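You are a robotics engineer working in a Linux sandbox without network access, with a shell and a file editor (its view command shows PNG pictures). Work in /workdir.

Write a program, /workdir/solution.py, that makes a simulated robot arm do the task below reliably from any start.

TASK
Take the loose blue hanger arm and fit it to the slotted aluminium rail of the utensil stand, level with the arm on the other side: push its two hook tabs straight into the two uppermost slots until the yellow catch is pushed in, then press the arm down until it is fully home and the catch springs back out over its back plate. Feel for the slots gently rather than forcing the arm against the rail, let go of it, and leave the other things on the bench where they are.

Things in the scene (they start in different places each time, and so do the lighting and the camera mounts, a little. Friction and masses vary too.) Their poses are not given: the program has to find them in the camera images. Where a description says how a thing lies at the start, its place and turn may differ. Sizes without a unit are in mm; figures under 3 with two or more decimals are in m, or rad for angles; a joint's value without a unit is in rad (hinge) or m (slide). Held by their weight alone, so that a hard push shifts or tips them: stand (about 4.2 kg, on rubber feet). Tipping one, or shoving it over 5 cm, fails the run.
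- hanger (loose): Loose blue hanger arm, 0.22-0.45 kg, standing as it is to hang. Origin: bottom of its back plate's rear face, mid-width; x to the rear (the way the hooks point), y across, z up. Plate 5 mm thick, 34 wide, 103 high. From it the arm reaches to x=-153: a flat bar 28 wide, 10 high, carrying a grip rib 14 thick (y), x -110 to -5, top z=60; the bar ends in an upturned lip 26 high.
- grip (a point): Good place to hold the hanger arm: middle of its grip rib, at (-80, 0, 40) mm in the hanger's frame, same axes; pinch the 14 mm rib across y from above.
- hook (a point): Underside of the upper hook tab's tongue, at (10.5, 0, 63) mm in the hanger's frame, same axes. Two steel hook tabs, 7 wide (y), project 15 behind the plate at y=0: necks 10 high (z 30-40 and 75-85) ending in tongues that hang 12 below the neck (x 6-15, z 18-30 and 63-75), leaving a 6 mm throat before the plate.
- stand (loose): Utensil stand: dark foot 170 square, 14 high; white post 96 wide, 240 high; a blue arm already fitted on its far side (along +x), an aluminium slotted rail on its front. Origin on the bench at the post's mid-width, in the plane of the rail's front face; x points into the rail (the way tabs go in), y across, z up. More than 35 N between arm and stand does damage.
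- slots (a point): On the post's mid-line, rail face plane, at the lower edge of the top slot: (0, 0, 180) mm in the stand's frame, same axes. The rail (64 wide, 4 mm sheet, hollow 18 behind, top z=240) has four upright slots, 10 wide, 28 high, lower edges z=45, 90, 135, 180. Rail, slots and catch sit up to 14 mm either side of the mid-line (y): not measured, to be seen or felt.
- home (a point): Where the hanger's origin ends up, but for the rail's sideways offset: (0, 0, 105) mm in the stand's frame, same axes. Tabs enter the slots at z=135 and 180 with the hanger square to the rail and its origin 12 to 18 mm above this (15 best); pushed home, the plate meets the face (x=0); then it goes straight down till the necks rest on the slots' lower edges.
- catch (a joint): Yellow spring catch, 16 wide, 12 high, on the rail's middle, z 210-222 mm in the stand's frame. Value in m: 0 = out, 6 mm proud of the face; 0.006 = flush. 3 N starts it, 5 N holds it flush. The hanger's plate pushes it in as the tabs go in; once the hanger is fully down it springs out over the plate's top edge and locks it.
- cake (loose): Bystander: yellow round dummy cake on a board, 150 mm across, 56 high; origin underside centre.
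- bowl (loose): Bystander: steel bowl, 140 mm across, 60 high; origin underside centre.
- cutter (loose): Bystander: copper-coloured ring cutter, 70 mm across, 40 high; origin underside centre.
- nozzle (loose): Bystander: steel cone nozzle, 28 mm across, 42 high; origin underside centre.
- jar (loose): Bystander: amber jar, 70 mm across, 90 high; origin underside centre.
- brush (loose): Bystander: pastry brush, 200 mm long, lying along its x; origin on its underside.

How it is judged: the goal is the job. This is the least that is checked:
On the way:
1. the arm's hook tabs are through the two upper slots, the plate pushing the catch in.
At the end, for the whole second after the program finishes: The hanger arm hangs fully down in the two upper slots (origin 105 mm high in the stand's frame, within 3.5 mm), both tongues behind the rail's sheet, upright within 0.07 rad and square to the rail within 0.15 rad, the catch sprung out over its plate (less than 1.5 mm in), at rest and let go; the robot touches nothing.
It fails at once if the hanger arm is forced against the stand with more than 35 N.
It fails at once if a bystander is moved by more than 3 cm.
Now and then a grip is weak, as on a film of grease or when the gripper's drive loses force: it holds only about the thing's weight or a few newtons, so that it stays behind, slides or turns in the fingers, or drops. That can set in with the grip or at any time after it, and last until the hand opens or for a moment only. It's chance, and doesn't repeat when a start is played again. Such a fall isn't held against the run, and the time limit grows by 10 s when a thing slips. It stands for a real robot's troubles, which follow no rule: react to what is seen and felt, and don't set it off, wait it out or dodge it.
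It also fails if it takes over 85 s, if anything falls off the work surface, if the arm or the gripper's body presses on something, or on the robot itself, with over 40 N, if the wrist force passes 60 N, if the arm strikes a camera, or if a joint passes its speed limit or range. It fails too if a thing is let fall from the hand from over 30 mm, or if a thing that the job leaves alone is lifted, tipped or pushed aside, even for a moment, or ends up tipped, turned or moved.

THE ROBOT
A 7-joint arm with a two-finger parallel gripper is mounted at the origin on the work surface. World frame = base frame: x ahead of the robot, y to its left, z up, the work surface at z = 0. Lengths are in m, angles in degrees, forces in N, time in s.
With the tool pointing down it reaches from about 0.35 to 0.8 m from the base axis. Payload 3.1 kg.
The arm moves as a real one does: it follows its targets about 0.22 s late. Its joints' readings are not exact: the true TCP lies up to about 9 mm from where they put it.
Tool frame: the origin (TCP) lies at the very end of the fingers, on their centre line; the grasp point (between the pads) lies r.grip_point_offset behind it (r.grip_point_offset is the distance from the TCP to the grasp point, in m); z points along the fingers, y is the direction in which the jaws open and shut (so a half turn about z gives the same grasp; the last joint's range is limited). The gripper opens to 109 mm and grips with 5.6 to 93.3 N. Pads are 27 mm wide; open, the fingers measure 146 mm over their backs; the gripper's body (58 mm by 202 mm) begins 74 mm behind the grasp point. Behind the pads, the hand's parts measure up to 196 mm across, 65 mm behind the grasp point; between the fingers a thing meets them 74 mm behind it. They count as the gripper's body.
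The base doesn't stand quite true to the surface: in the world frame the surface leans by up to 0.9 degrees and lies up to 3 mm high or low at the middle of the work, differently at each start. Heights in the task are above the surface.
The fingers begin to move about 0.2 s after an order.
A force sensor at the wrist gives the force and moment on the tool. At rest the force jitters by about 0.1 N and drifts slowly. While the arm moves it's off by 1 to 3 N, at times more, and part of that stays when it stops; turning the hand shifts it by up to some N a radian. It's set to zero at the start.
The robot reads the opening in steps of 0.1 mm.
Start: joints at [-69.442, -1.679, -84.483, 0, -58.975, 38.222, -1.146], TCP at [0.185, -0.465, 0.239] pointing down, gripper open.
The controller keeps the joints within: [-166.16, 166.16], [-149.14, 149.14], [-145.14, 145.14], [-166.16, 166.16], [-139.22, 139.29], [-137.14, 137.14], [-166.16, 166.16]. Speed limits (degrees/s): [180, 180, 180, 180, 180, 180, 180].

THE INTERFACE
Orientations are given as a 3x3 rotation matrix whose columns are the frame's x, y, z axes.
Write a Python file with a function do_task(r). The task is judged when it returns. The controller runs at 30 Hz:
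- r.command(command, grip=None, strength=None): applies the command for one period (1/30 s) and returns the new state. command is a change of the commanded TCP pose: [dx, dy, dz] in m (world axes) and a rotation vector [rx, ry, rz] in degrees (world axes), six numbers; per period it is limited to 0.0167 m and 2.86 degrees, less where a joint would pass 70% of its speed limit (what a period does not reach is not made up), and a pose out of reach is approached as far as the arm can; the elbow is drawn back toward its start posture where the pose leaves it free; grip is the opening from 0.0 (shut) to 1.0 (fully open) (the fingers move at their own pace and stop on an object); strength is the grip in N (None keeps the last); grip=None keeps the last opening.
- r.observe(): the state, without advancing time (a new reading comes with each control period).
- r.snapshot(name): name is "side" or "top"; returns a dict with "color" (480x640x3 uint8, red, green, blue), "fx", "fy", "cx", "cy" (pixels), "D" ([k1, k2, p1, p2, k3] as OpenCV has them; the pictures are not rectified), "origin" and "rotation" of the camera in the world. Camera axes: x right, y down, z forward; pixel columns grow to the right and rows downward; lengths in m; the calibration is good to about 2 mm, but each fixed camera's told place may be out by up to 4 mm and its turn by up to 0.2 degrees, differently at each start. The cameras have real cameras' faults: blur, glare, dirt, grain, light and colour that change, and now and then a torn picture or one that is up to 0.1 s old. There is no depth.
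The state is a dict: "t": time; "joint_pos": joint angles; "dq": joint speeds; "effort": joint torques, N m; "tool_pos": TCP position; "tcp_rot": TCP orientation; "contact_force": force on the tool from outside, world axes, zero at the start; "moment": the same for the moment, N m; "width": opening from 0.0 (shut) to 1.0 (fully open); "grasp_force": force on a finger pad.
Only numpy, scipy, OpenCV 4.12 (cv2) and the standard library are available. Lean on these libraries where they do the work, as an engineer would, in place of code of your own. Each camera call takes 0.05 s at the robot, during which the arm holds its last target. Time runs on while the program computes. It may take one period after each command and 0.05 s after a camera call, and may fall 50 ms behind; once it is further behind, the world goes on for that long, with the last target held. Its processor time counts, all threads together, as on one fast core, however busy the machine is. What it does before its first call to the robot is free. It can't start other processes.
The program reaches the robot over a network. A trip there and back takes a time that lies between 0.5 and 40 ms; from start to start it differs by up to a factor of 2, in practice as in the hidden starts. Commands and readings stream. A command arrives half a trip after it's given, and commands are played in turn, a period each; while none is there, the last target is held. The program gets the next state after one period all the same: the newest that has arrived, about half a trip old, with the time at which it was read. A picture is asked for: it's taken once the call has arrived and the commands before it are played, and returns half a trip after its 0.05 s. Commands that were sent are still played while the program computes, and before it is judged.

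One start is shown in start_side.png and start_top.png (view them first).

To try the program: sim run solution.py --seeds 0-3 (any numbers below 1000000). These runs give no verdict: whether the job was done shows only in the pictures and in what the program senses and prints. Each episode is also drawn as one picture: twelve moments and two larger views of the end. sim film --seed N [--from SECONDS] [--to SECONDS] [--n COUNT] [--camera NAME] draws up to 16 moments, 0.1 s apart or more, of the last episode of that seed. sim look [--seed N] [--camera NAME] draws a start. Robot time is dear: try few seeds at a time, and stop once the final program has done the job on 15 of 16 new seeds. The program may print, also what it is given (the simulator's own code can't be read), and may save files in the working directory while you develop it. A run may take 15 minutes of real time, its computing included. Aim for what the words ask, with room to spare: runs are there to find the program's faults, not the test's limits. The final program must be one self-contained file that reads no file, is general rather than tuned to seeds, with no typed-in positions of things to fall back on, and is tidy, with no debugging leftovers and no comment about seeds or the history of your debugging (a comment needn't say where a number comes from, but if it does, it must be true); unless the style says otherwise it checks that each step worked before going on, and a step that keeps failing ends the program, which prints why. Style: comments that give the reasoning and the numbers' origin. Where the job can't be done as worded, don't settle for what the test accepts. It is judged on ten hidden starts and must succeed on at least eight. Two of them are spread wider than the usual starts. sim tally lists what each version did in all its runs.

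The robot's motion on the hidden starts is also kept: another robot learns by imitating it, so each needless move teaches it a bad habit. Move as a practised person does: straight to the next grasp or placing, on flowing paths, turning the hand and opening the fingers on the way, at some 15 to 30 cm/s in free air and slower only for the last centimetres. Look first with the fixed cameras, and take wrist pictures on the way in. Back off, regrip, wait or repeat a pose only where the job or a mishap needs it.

View /workdir/start_side.png

View /workdir/start_top.png

```bash
cd /workdir; ls -la; sim --help; sim run --help; sim look --help; sim film --help; nproc; python3 -c "import numpy,scipy,cv2;print(numpy.__version__,scipy.__version__,cv2.__version__)"
```

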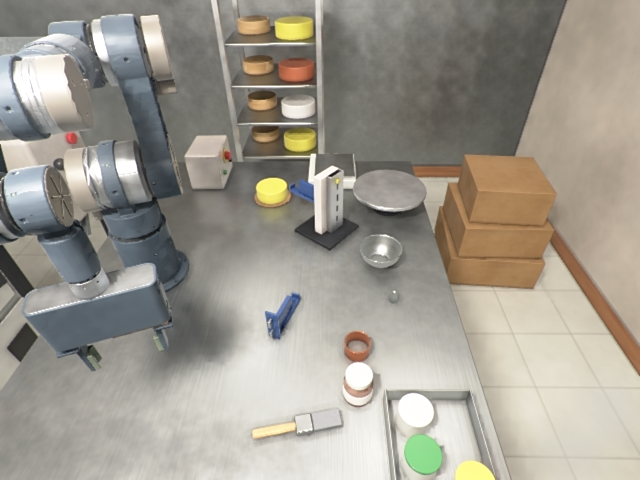

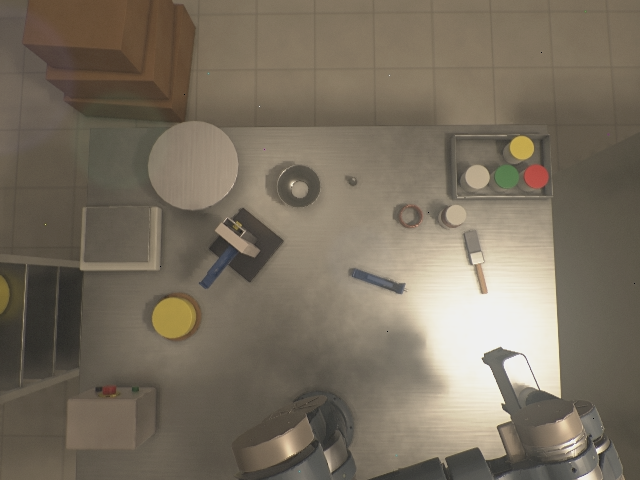

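```text
total 696
drwxr-xr-x  3 agent agent   4096 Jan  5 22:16 .
drwxr-xr-x 23 root  root    4096 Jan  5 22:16 ..
drwxr-xr-x  2 agent agent   4096 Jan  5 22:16 pics
-rw-r--r--  1 agent agent 343093 Jan  1  1970 start_side.png
-rw-r--r--  1 agent agent 354580 Jan  1  1970 start_top.png
usage: sim [-h] {run,look,film,tally} ...

positional arguments:
  {run,look,film,tally}

options:
  -h, --help            show this help message and exit
usage: sim run [-h] [--seeds SEEDS] [--film] program

positional arguments:
  program

options:
  -h, --help     show this help message and exit
  --seeds SEEDS
  --film
usage: sim look [-h] [--seed SEED] [--camera CAMERA]

options:
  -h, --help       show this help message and exit
  --seed SEED
  --camera CAMERA
usage: sim film [-h] [--seed SEED] [--from START] [--to STOP] [--n N]
                [--camera CAMERA]

options:
  -h, --help       show this help message and exit
  --seed SEED
  --from START
  --to STOP
  --n N
  --camera CAMERA
4
2.3.5 1.16.1 4.12.0
```

```bash
cd /workdir; for s in 1 2 3; do sim look --seed $s; done; sim look --seed 1 --camera top; sim look --seed 1 --camera foo; ls pics; sim tally
```

```text
picture: /workdir/pics/look_1.png
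picture: /workdir/pics/look_2.png
picture: /workdir/pics/look_3.png
picture: /workdir/pics/look_4.png
look_1.png
look_2.png
look_3.png
look_4.png
no runs yet
refused: cameras: side, top
```

View /workdir/pics/look_1.png

View /workdir/pics/look_4.png

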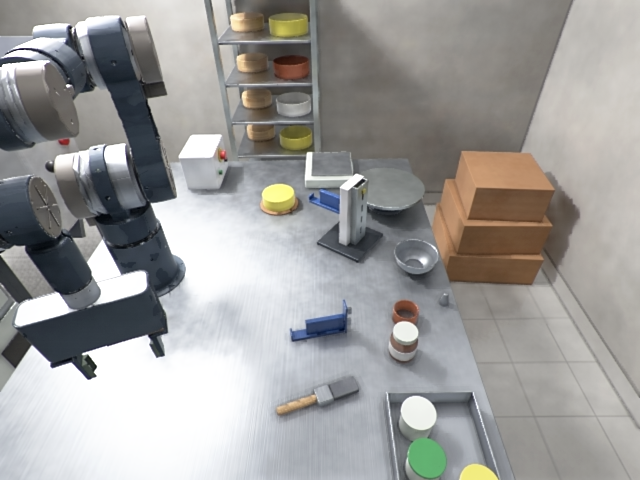

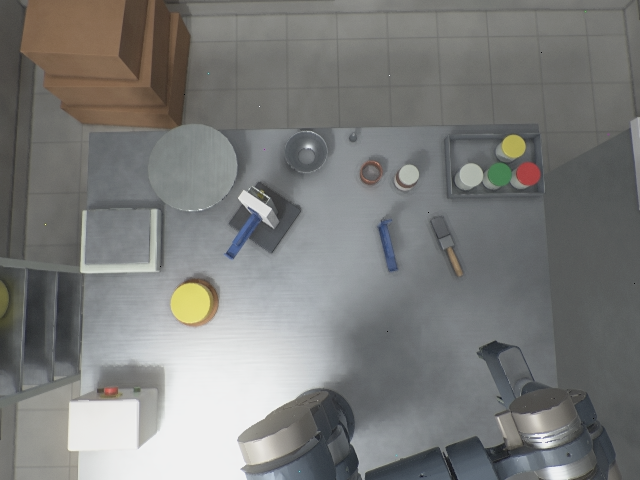

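```bash
cd /workdir; mkdir -p data; cat > grab.py <<'E'
import numpy as np, pickle, hashlib, time
def do_task(r):
    out={'s':r.observe(),'off':r.grip_point_offset}
    for n in ('side','top'):
        out[n]=[r.snapshot(n) for _ in range(3)]
    k=hashlib.md5(out['top'][0]['color'].tobytes()).hexdigest()[:6]
    pickle.dump(out,open('/workdir/data/g_%s.pkl'%k,'wb'))
    print('KEY',k)
    print(r.observe()['t'], [a for a in dir(r) if not a.startswith('_')])
E
sim run grab.py --seeds 0-11 | tee grab.log; ls data
```

```text
seed 0: ran (1.73 s)
  peaks (forces smoothed over 0.04 s; joint_speed as a share of its limit): {'wrist_N': 0.64, 'joint_speed': 0.0}
  printed:
    KEY 9998c1
    0.425 ['MotionError', 'command', 'grip_point_offset', 'observe', 'snapshot']
seed 1: ran (1.7 s)
  peaks (forces smoothed over 0.04 s; joint_speed as a share of its limit): {'wrist_N': 0.63, 'joint_speed': 0.0}
  printed:
    KEY 4e528f
    0.3917 ['MotionError', 'command', 'grip_point_offset', 'observe', 'snapshot']
seed 2: ran (1.69 s)
  peaks (forces smoothed over 0.04 s; joint_speed as a share of its limit): {'wrist_N': 0.61, 'joint_speed': 0.0}
  printed:
    KEY 10c024
    0.3833 ['MotionError', 'command', 'grip_point_offset', 'observe', 'snapshot']
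seed 3: ran (1.74 s)
  peaks (forces smoothed over 0.04 s; joint_speed as a share of its limit): {'wrist_N': 0.65, 'joint_speed': 0.0}
  printed:
    KEY 0f67b6
    0.4333 ['MotionError', 'command', 'grip_point_offset', 'observe', 'snapshot']
seed 4: ran (1.69 s)
  peaks (forces smoothed over 0.04 s; joint_speed as a share of its limit): {'wrist_N': 0.08, 'joint_speed': 0.0}
  printed:
    KEY 12142e
    0.3833 ['MotionError', 'command', 'grip_point_offset', 'observe', 'snapshot']
seed 5: ran (1.73 s)
  peaks (forces smoothed over 0.04 s; joint_speed as a share of its limit): {'wrist_N': 0.62, 'joint_speed': 0.0}
  printed:
    KEY 70208f
    0.425 ['MotionError', 'command', 'grip_point_offset', 'observe', 'snapshot']
seed 6: ran (1.71 s)
  peaks (forces smoothed over 0.04 s; joint_speed as a share of its limit): {'wrist_N': 0.05, 'joint_speed': 0.0}
  printed:
    KEY fdeee4
    0.4 ['MotionError', 'command', 'grip_point_offset', 'observe', 'snapshot']
seed 7: ran (1.68 s)
  peaks (forces smoothed over 0.04 s; joint_speed as a share of its limit): {'wrist_N': 0.07, 'joint_speed': 0.0}
  printed:
    KEY ac020b
    0.375 ['MotionError', 'command', 'grip_point_offset', 'observe', 'snapshot']
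seed 8: ran (1.74 s)
  peaks (forces smoothed over 0.04 s; joint_speed as a share of its limit): {'wrist_N': 0.61, 'joint_speed': 0.0}
  printed:
    KEY cc6c49
    0.4333 ['MotionError', 'command', 'grip_point_offset', 'observe', 'snapshot']
seed 9: ran (1.74 s)
  peaks (forces smoothed over 0.04 s; joint_speed as a share of its limit): {'wrist_N': 0.57, 'joint_speed': 0.0}
  printed:
    KEY faa7cc
    0.4333 ['MotionError', 'command', 'grip_point_offset', 'observe', 'snapshot']
seed 10: ran (1.72 s)
  peaks (forces smoothed over 0.04 s; joint_speed as a share of its limit): {'wrist_N': 0.06, 'joint_speed': 0.0}
  printed:
    KEY f0789f
    0.4083 ['MotionError', 'command', 'grip_point_offset', 'observe', 'snapshot']
seed 11: ran (1.73 s)
  peaks (forces smoothed over 0.04 s; joint_speed as a share of its limit): {'wrist_N': 0.62, 'joint_speed': 0.0}
  printed:
    KEY dcd98c
    0.425 ['MotionError', 'command', 'grip_point_offset', 'observe', 'snapshot']
12 run
g_0f67b6.pkl
g_10c024.pkl
g_12142e.pkl
g_4e528f.pkl
g_70208f.pkl
g_9998c1.pkl
g_ac020b.pkl
g_cc6c49.pkl
g_dcd98c.pkl
g_f0789f.pkl
g_faa7cc.pkl
g_fdeee4.pkl
```

```bash
cd /workdir; i=0; for k in $(grep KEY grab.log | awk '{print $2}'); do mv data/g_$k.pkl data/s$i.pkl; i=$((i+1)); done
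cat > v0.py <<'E'
import pickle,numpy as np,cv2
np.set_printoptions(precision=4,suppress=True)
D=[pickle.load(open(f'data/s{i}.pkl','rb')) for i in range(12)]
print(D[0]['s'],D[0]['off'])
for d in D[:3]:
  for n in('side','top'): print({k:v for k,v in d[n][0].items() if k!='color'})
for n,(y0,y1,x0,x1) in (('top',(90,370,110,530)),('side',(130,410,130,550))):
    ims=[d[n][0]['color'][y0:y1,x0:x1,::-1] for d in D]
    cv2.imwrite(f'pics/all_{n}.png',np.vstack([np.hstack(ims[i:i+3]) for i in range(0,12,3)]))
E
python3 v0.py
```

View /workdir/pics/all_top.png

View /workdir/pics/all_side.png

```text
{'t': 0.0, 'joint_pos': array([-69.4414,  -1.2649, -85.1592,   0.0806, -59.1131,  38.225 ,
        -1.1442]), 'dq': array([-0.01  , -0.3341,  0.3497, -0.0289,  0.1741, -0.0552,  0.0026]), 'effort': array([ -0.2335, -48.2296,  49.4435,  -2.6996,   3.7416,  -0.0879,
         0.0236]), 'tool_pos': array([ 0.183 , -0.4576,  0.2288]), 'tcp_rot': array([[-0.3699,  0.9291, -0.0062],
       [ 0.9288,  0.3699,  0.0206],
       [ 0.0215,  0.0018, -0.9998]]), 'contact_force': array([0., 0., 0.]), 'moment': array([-0.002 , -0.0013, -0.003 ]), 'grasp_force': 0.0, 'width': 1.0000731395136222} 0.0115
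{'fx': 390.05, 'fy': 389.66, 'cx': 321.43, 'cy': 240.47, 'D': array([-0.0533,  0.0613,  0.0001,  0.0002, -0.0203]), 'origin': array([ 0.5731, -0.9016,  0.8679]), 'rotation': array([[ 0.9997,  0.0216, -0.0138],
       [ 0.0244, -0.6338,  0.7731],
       [ 0.0079, -0.7732, -0.6341]])}
{'fx': 463.7066666666666, 'fy': 463.8733333333333, 'cx': 321.42, 'cy': 239.59333333333333, 'D': array([ 0.0087, -0.0566, -0.0003,  0.0001,  0.0376]), 'origin': array([ 0.4125, -0.0319,  1.468 ]), 'rotation': array([[-0.0059, -0.9943,  0.1068],
       [-1.    ,  0.0066,  0.006 ],
       [-0.0067, -0.1067, -0.9943]])}
{'fx': 390.05, 'fy': 389.66, 'cx': 321.43, 'cy': 240.47, 'D': array([-0.0533,  0.0613,  0.0001,  0.0002, -0.0203]), 'origin': array([ 0.5831, -0.8787,  0.8881]), 'rotation': array([[ 0.9994, -0.0237, -0.0238],
       [ 0.0027, -0.6507,  0.7593],
       [-0.0335, -0.759 , -0.6503]])}
{'fx': 463.7066666666666, 'fy': 463.8733333333333, 'cx': 321.42, 'cy': 239.59333333333333, 'D': array([ 0.0087, -0.0566, -0.0003,  0.0001,  0.0376]), 'origin': array([ 0.4148, -0.0089,  1.4904]), 'rotation': array([[-0.0205, -0.9946,  0.1014],
       [-0.9998,  0.0204, -0.002 ],
       [-0.0001, -0.1014, -0.9948]])}
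{'fx': 390.05, 'fy': 389.66, 'cx': 321.43, 'cy': 240.47, 'D': array([-0.0533,  0.0613,  0.0001,  0.0002, -0.0203]), 'origin': array([ 0.5662, -0.887 ,  0.9001]), 'rotation': array([[ 0.9999,  0.0146,  0.0014],
       [ 0.0086, -0.6624,  0.7491],
       [ 0.0119, -0.749 , -0.6624]])}
{'fx': 463.7066666666666, 'fy': 463.8733333333333, 'cx': 321.42, 'cy': 239.59333333333333, 'D': array([ 0.0087, -0.0566, -0.0003,  0.0001,  0.0376]), 'origin': array([ 0.4018, -0.0082,  1.4925]), 'rotation': array([[ 0.0124, -0.9936,  0.1125],
       [-0.9998, -0.0138, -0.0116],
       [ 0.0131, -0.1124, -0.9936]])}
```

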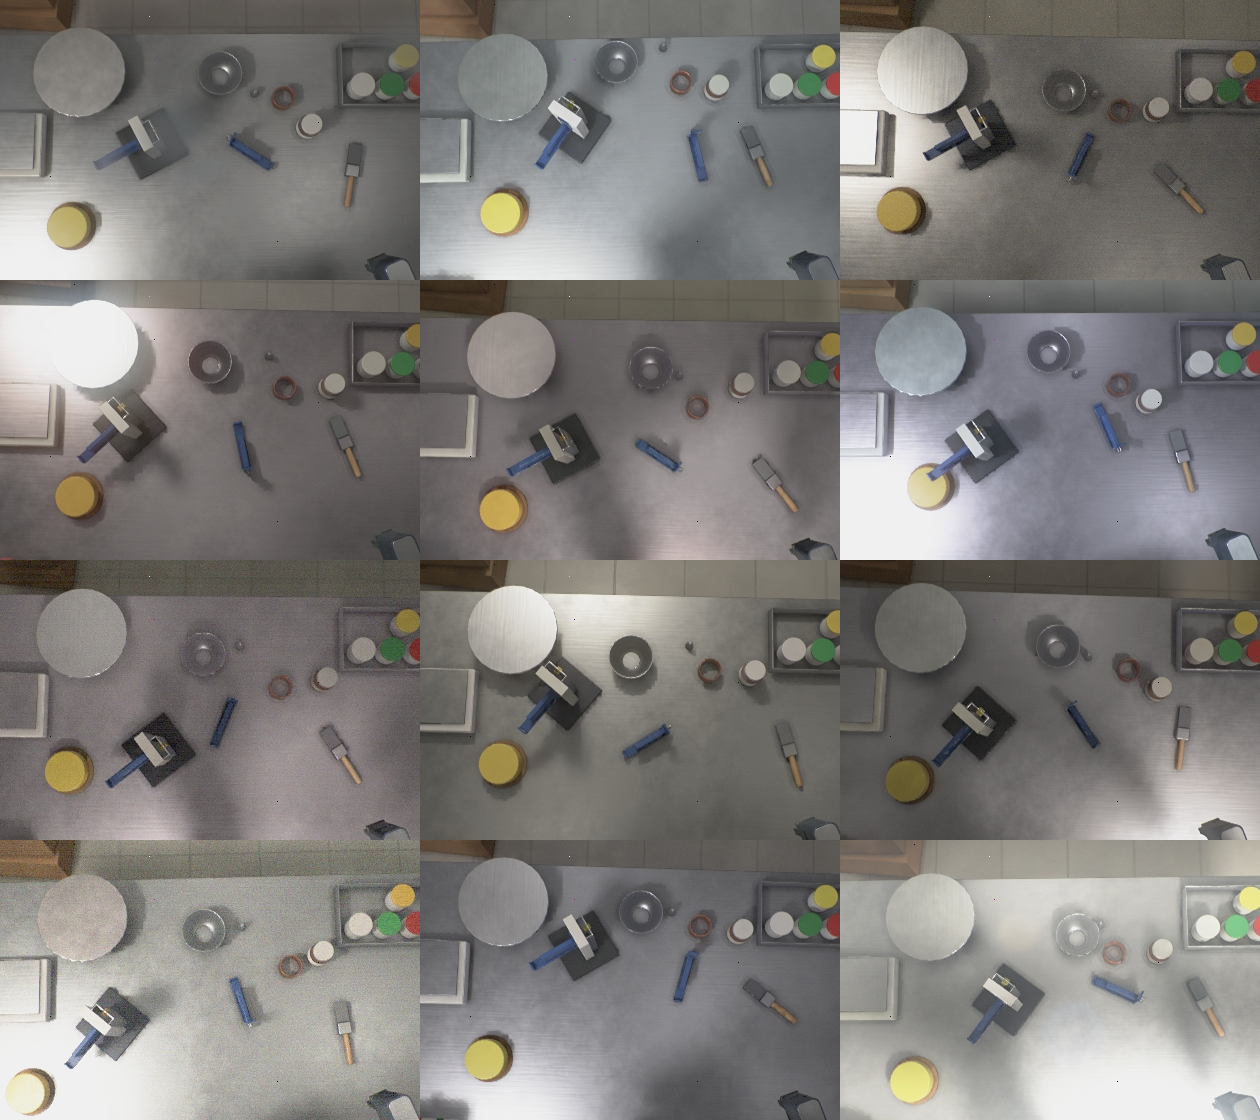

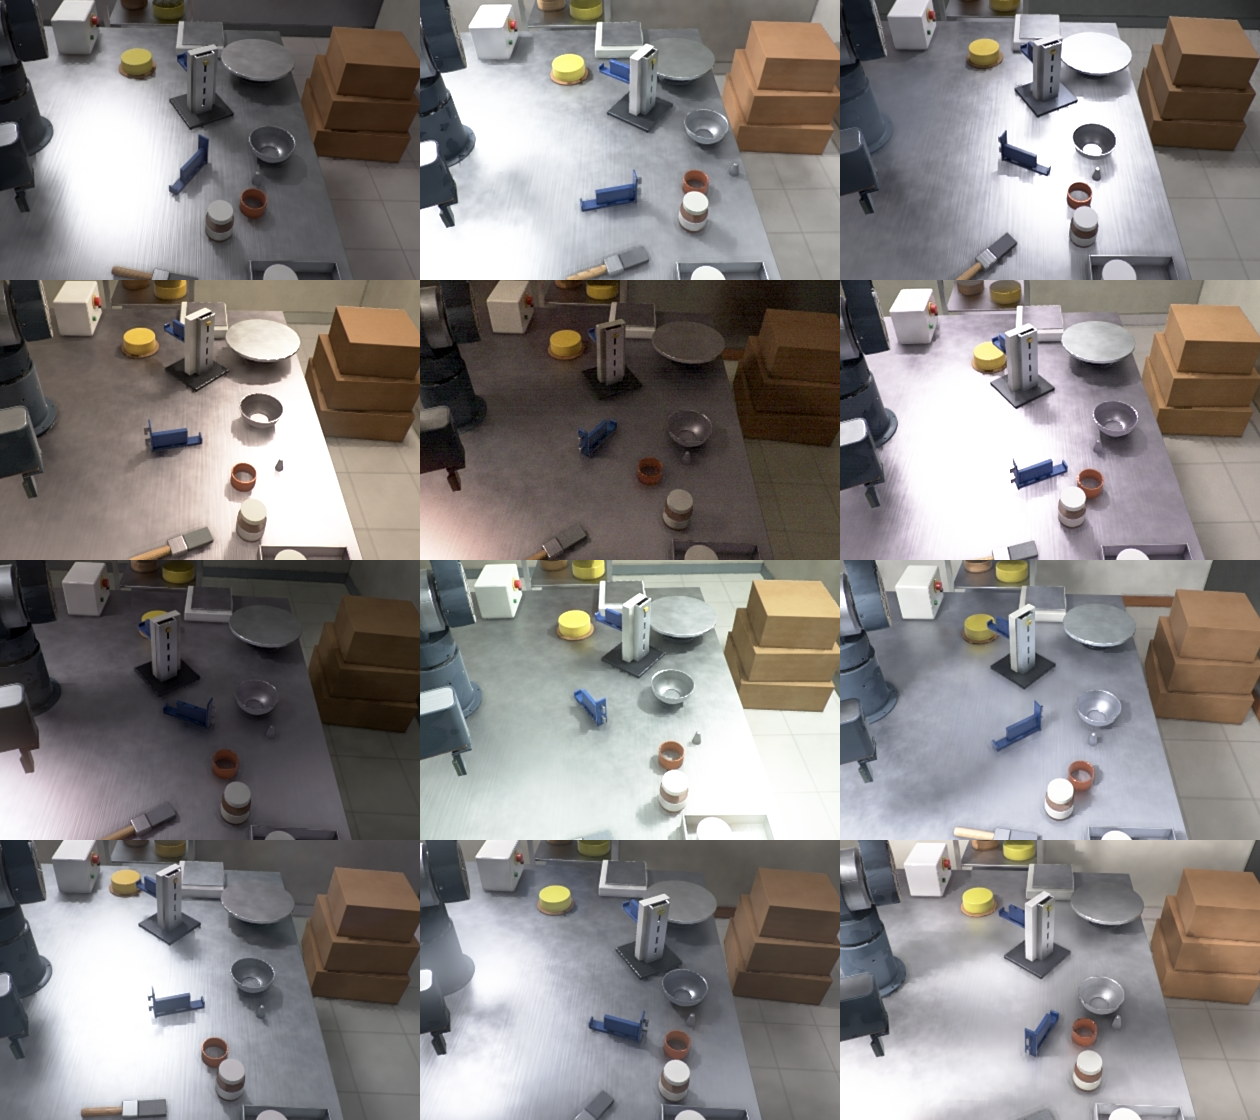

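```bash
cd /workdir; cat > v1.py <<'E'
import pickle,numpy as np,cv2
D=[pickle.load(open(f'data/s{i}.pkl','rb')) for i in range(12)]
def crop(i,n,cx,cy,h=55,s=5):
    im=np.mean([x['color'] for x in D[i][n]],0).astype(np.uint8)[cy-h:cy+h,cx-h:cx+h,::-1]
    return cv2.resize(im,None,fx=s,fy=s,interpolation=cv2.INTER_CUBIC)
cv2.imwrite('pics/z.png',np.vstack([np.hstack([crop(1,'side',345,215),crop(11,'side',325,215),crop(10,'side',358,225)]),np.hstack([crop(1,'top',262,220),crop(11,'top',275,250),crop(10,'top',265,195)])]))
cv2.imwrite('pics/z2.png',np.vstack([np.hstack([crop(1,'side',322,320,40,7),crop(3,'side',302,288,40,7),crop(7,'side',300,278,40,7)]),np.hstack([crop(1,'top',388,245,40,7),crop(3,'top',352,258,40,7),crop(7,'top',338,270,40,7)])]))
E
python3 v1.py
```

View /workdir/pics/z.png

View /workdir/pics/z2.png

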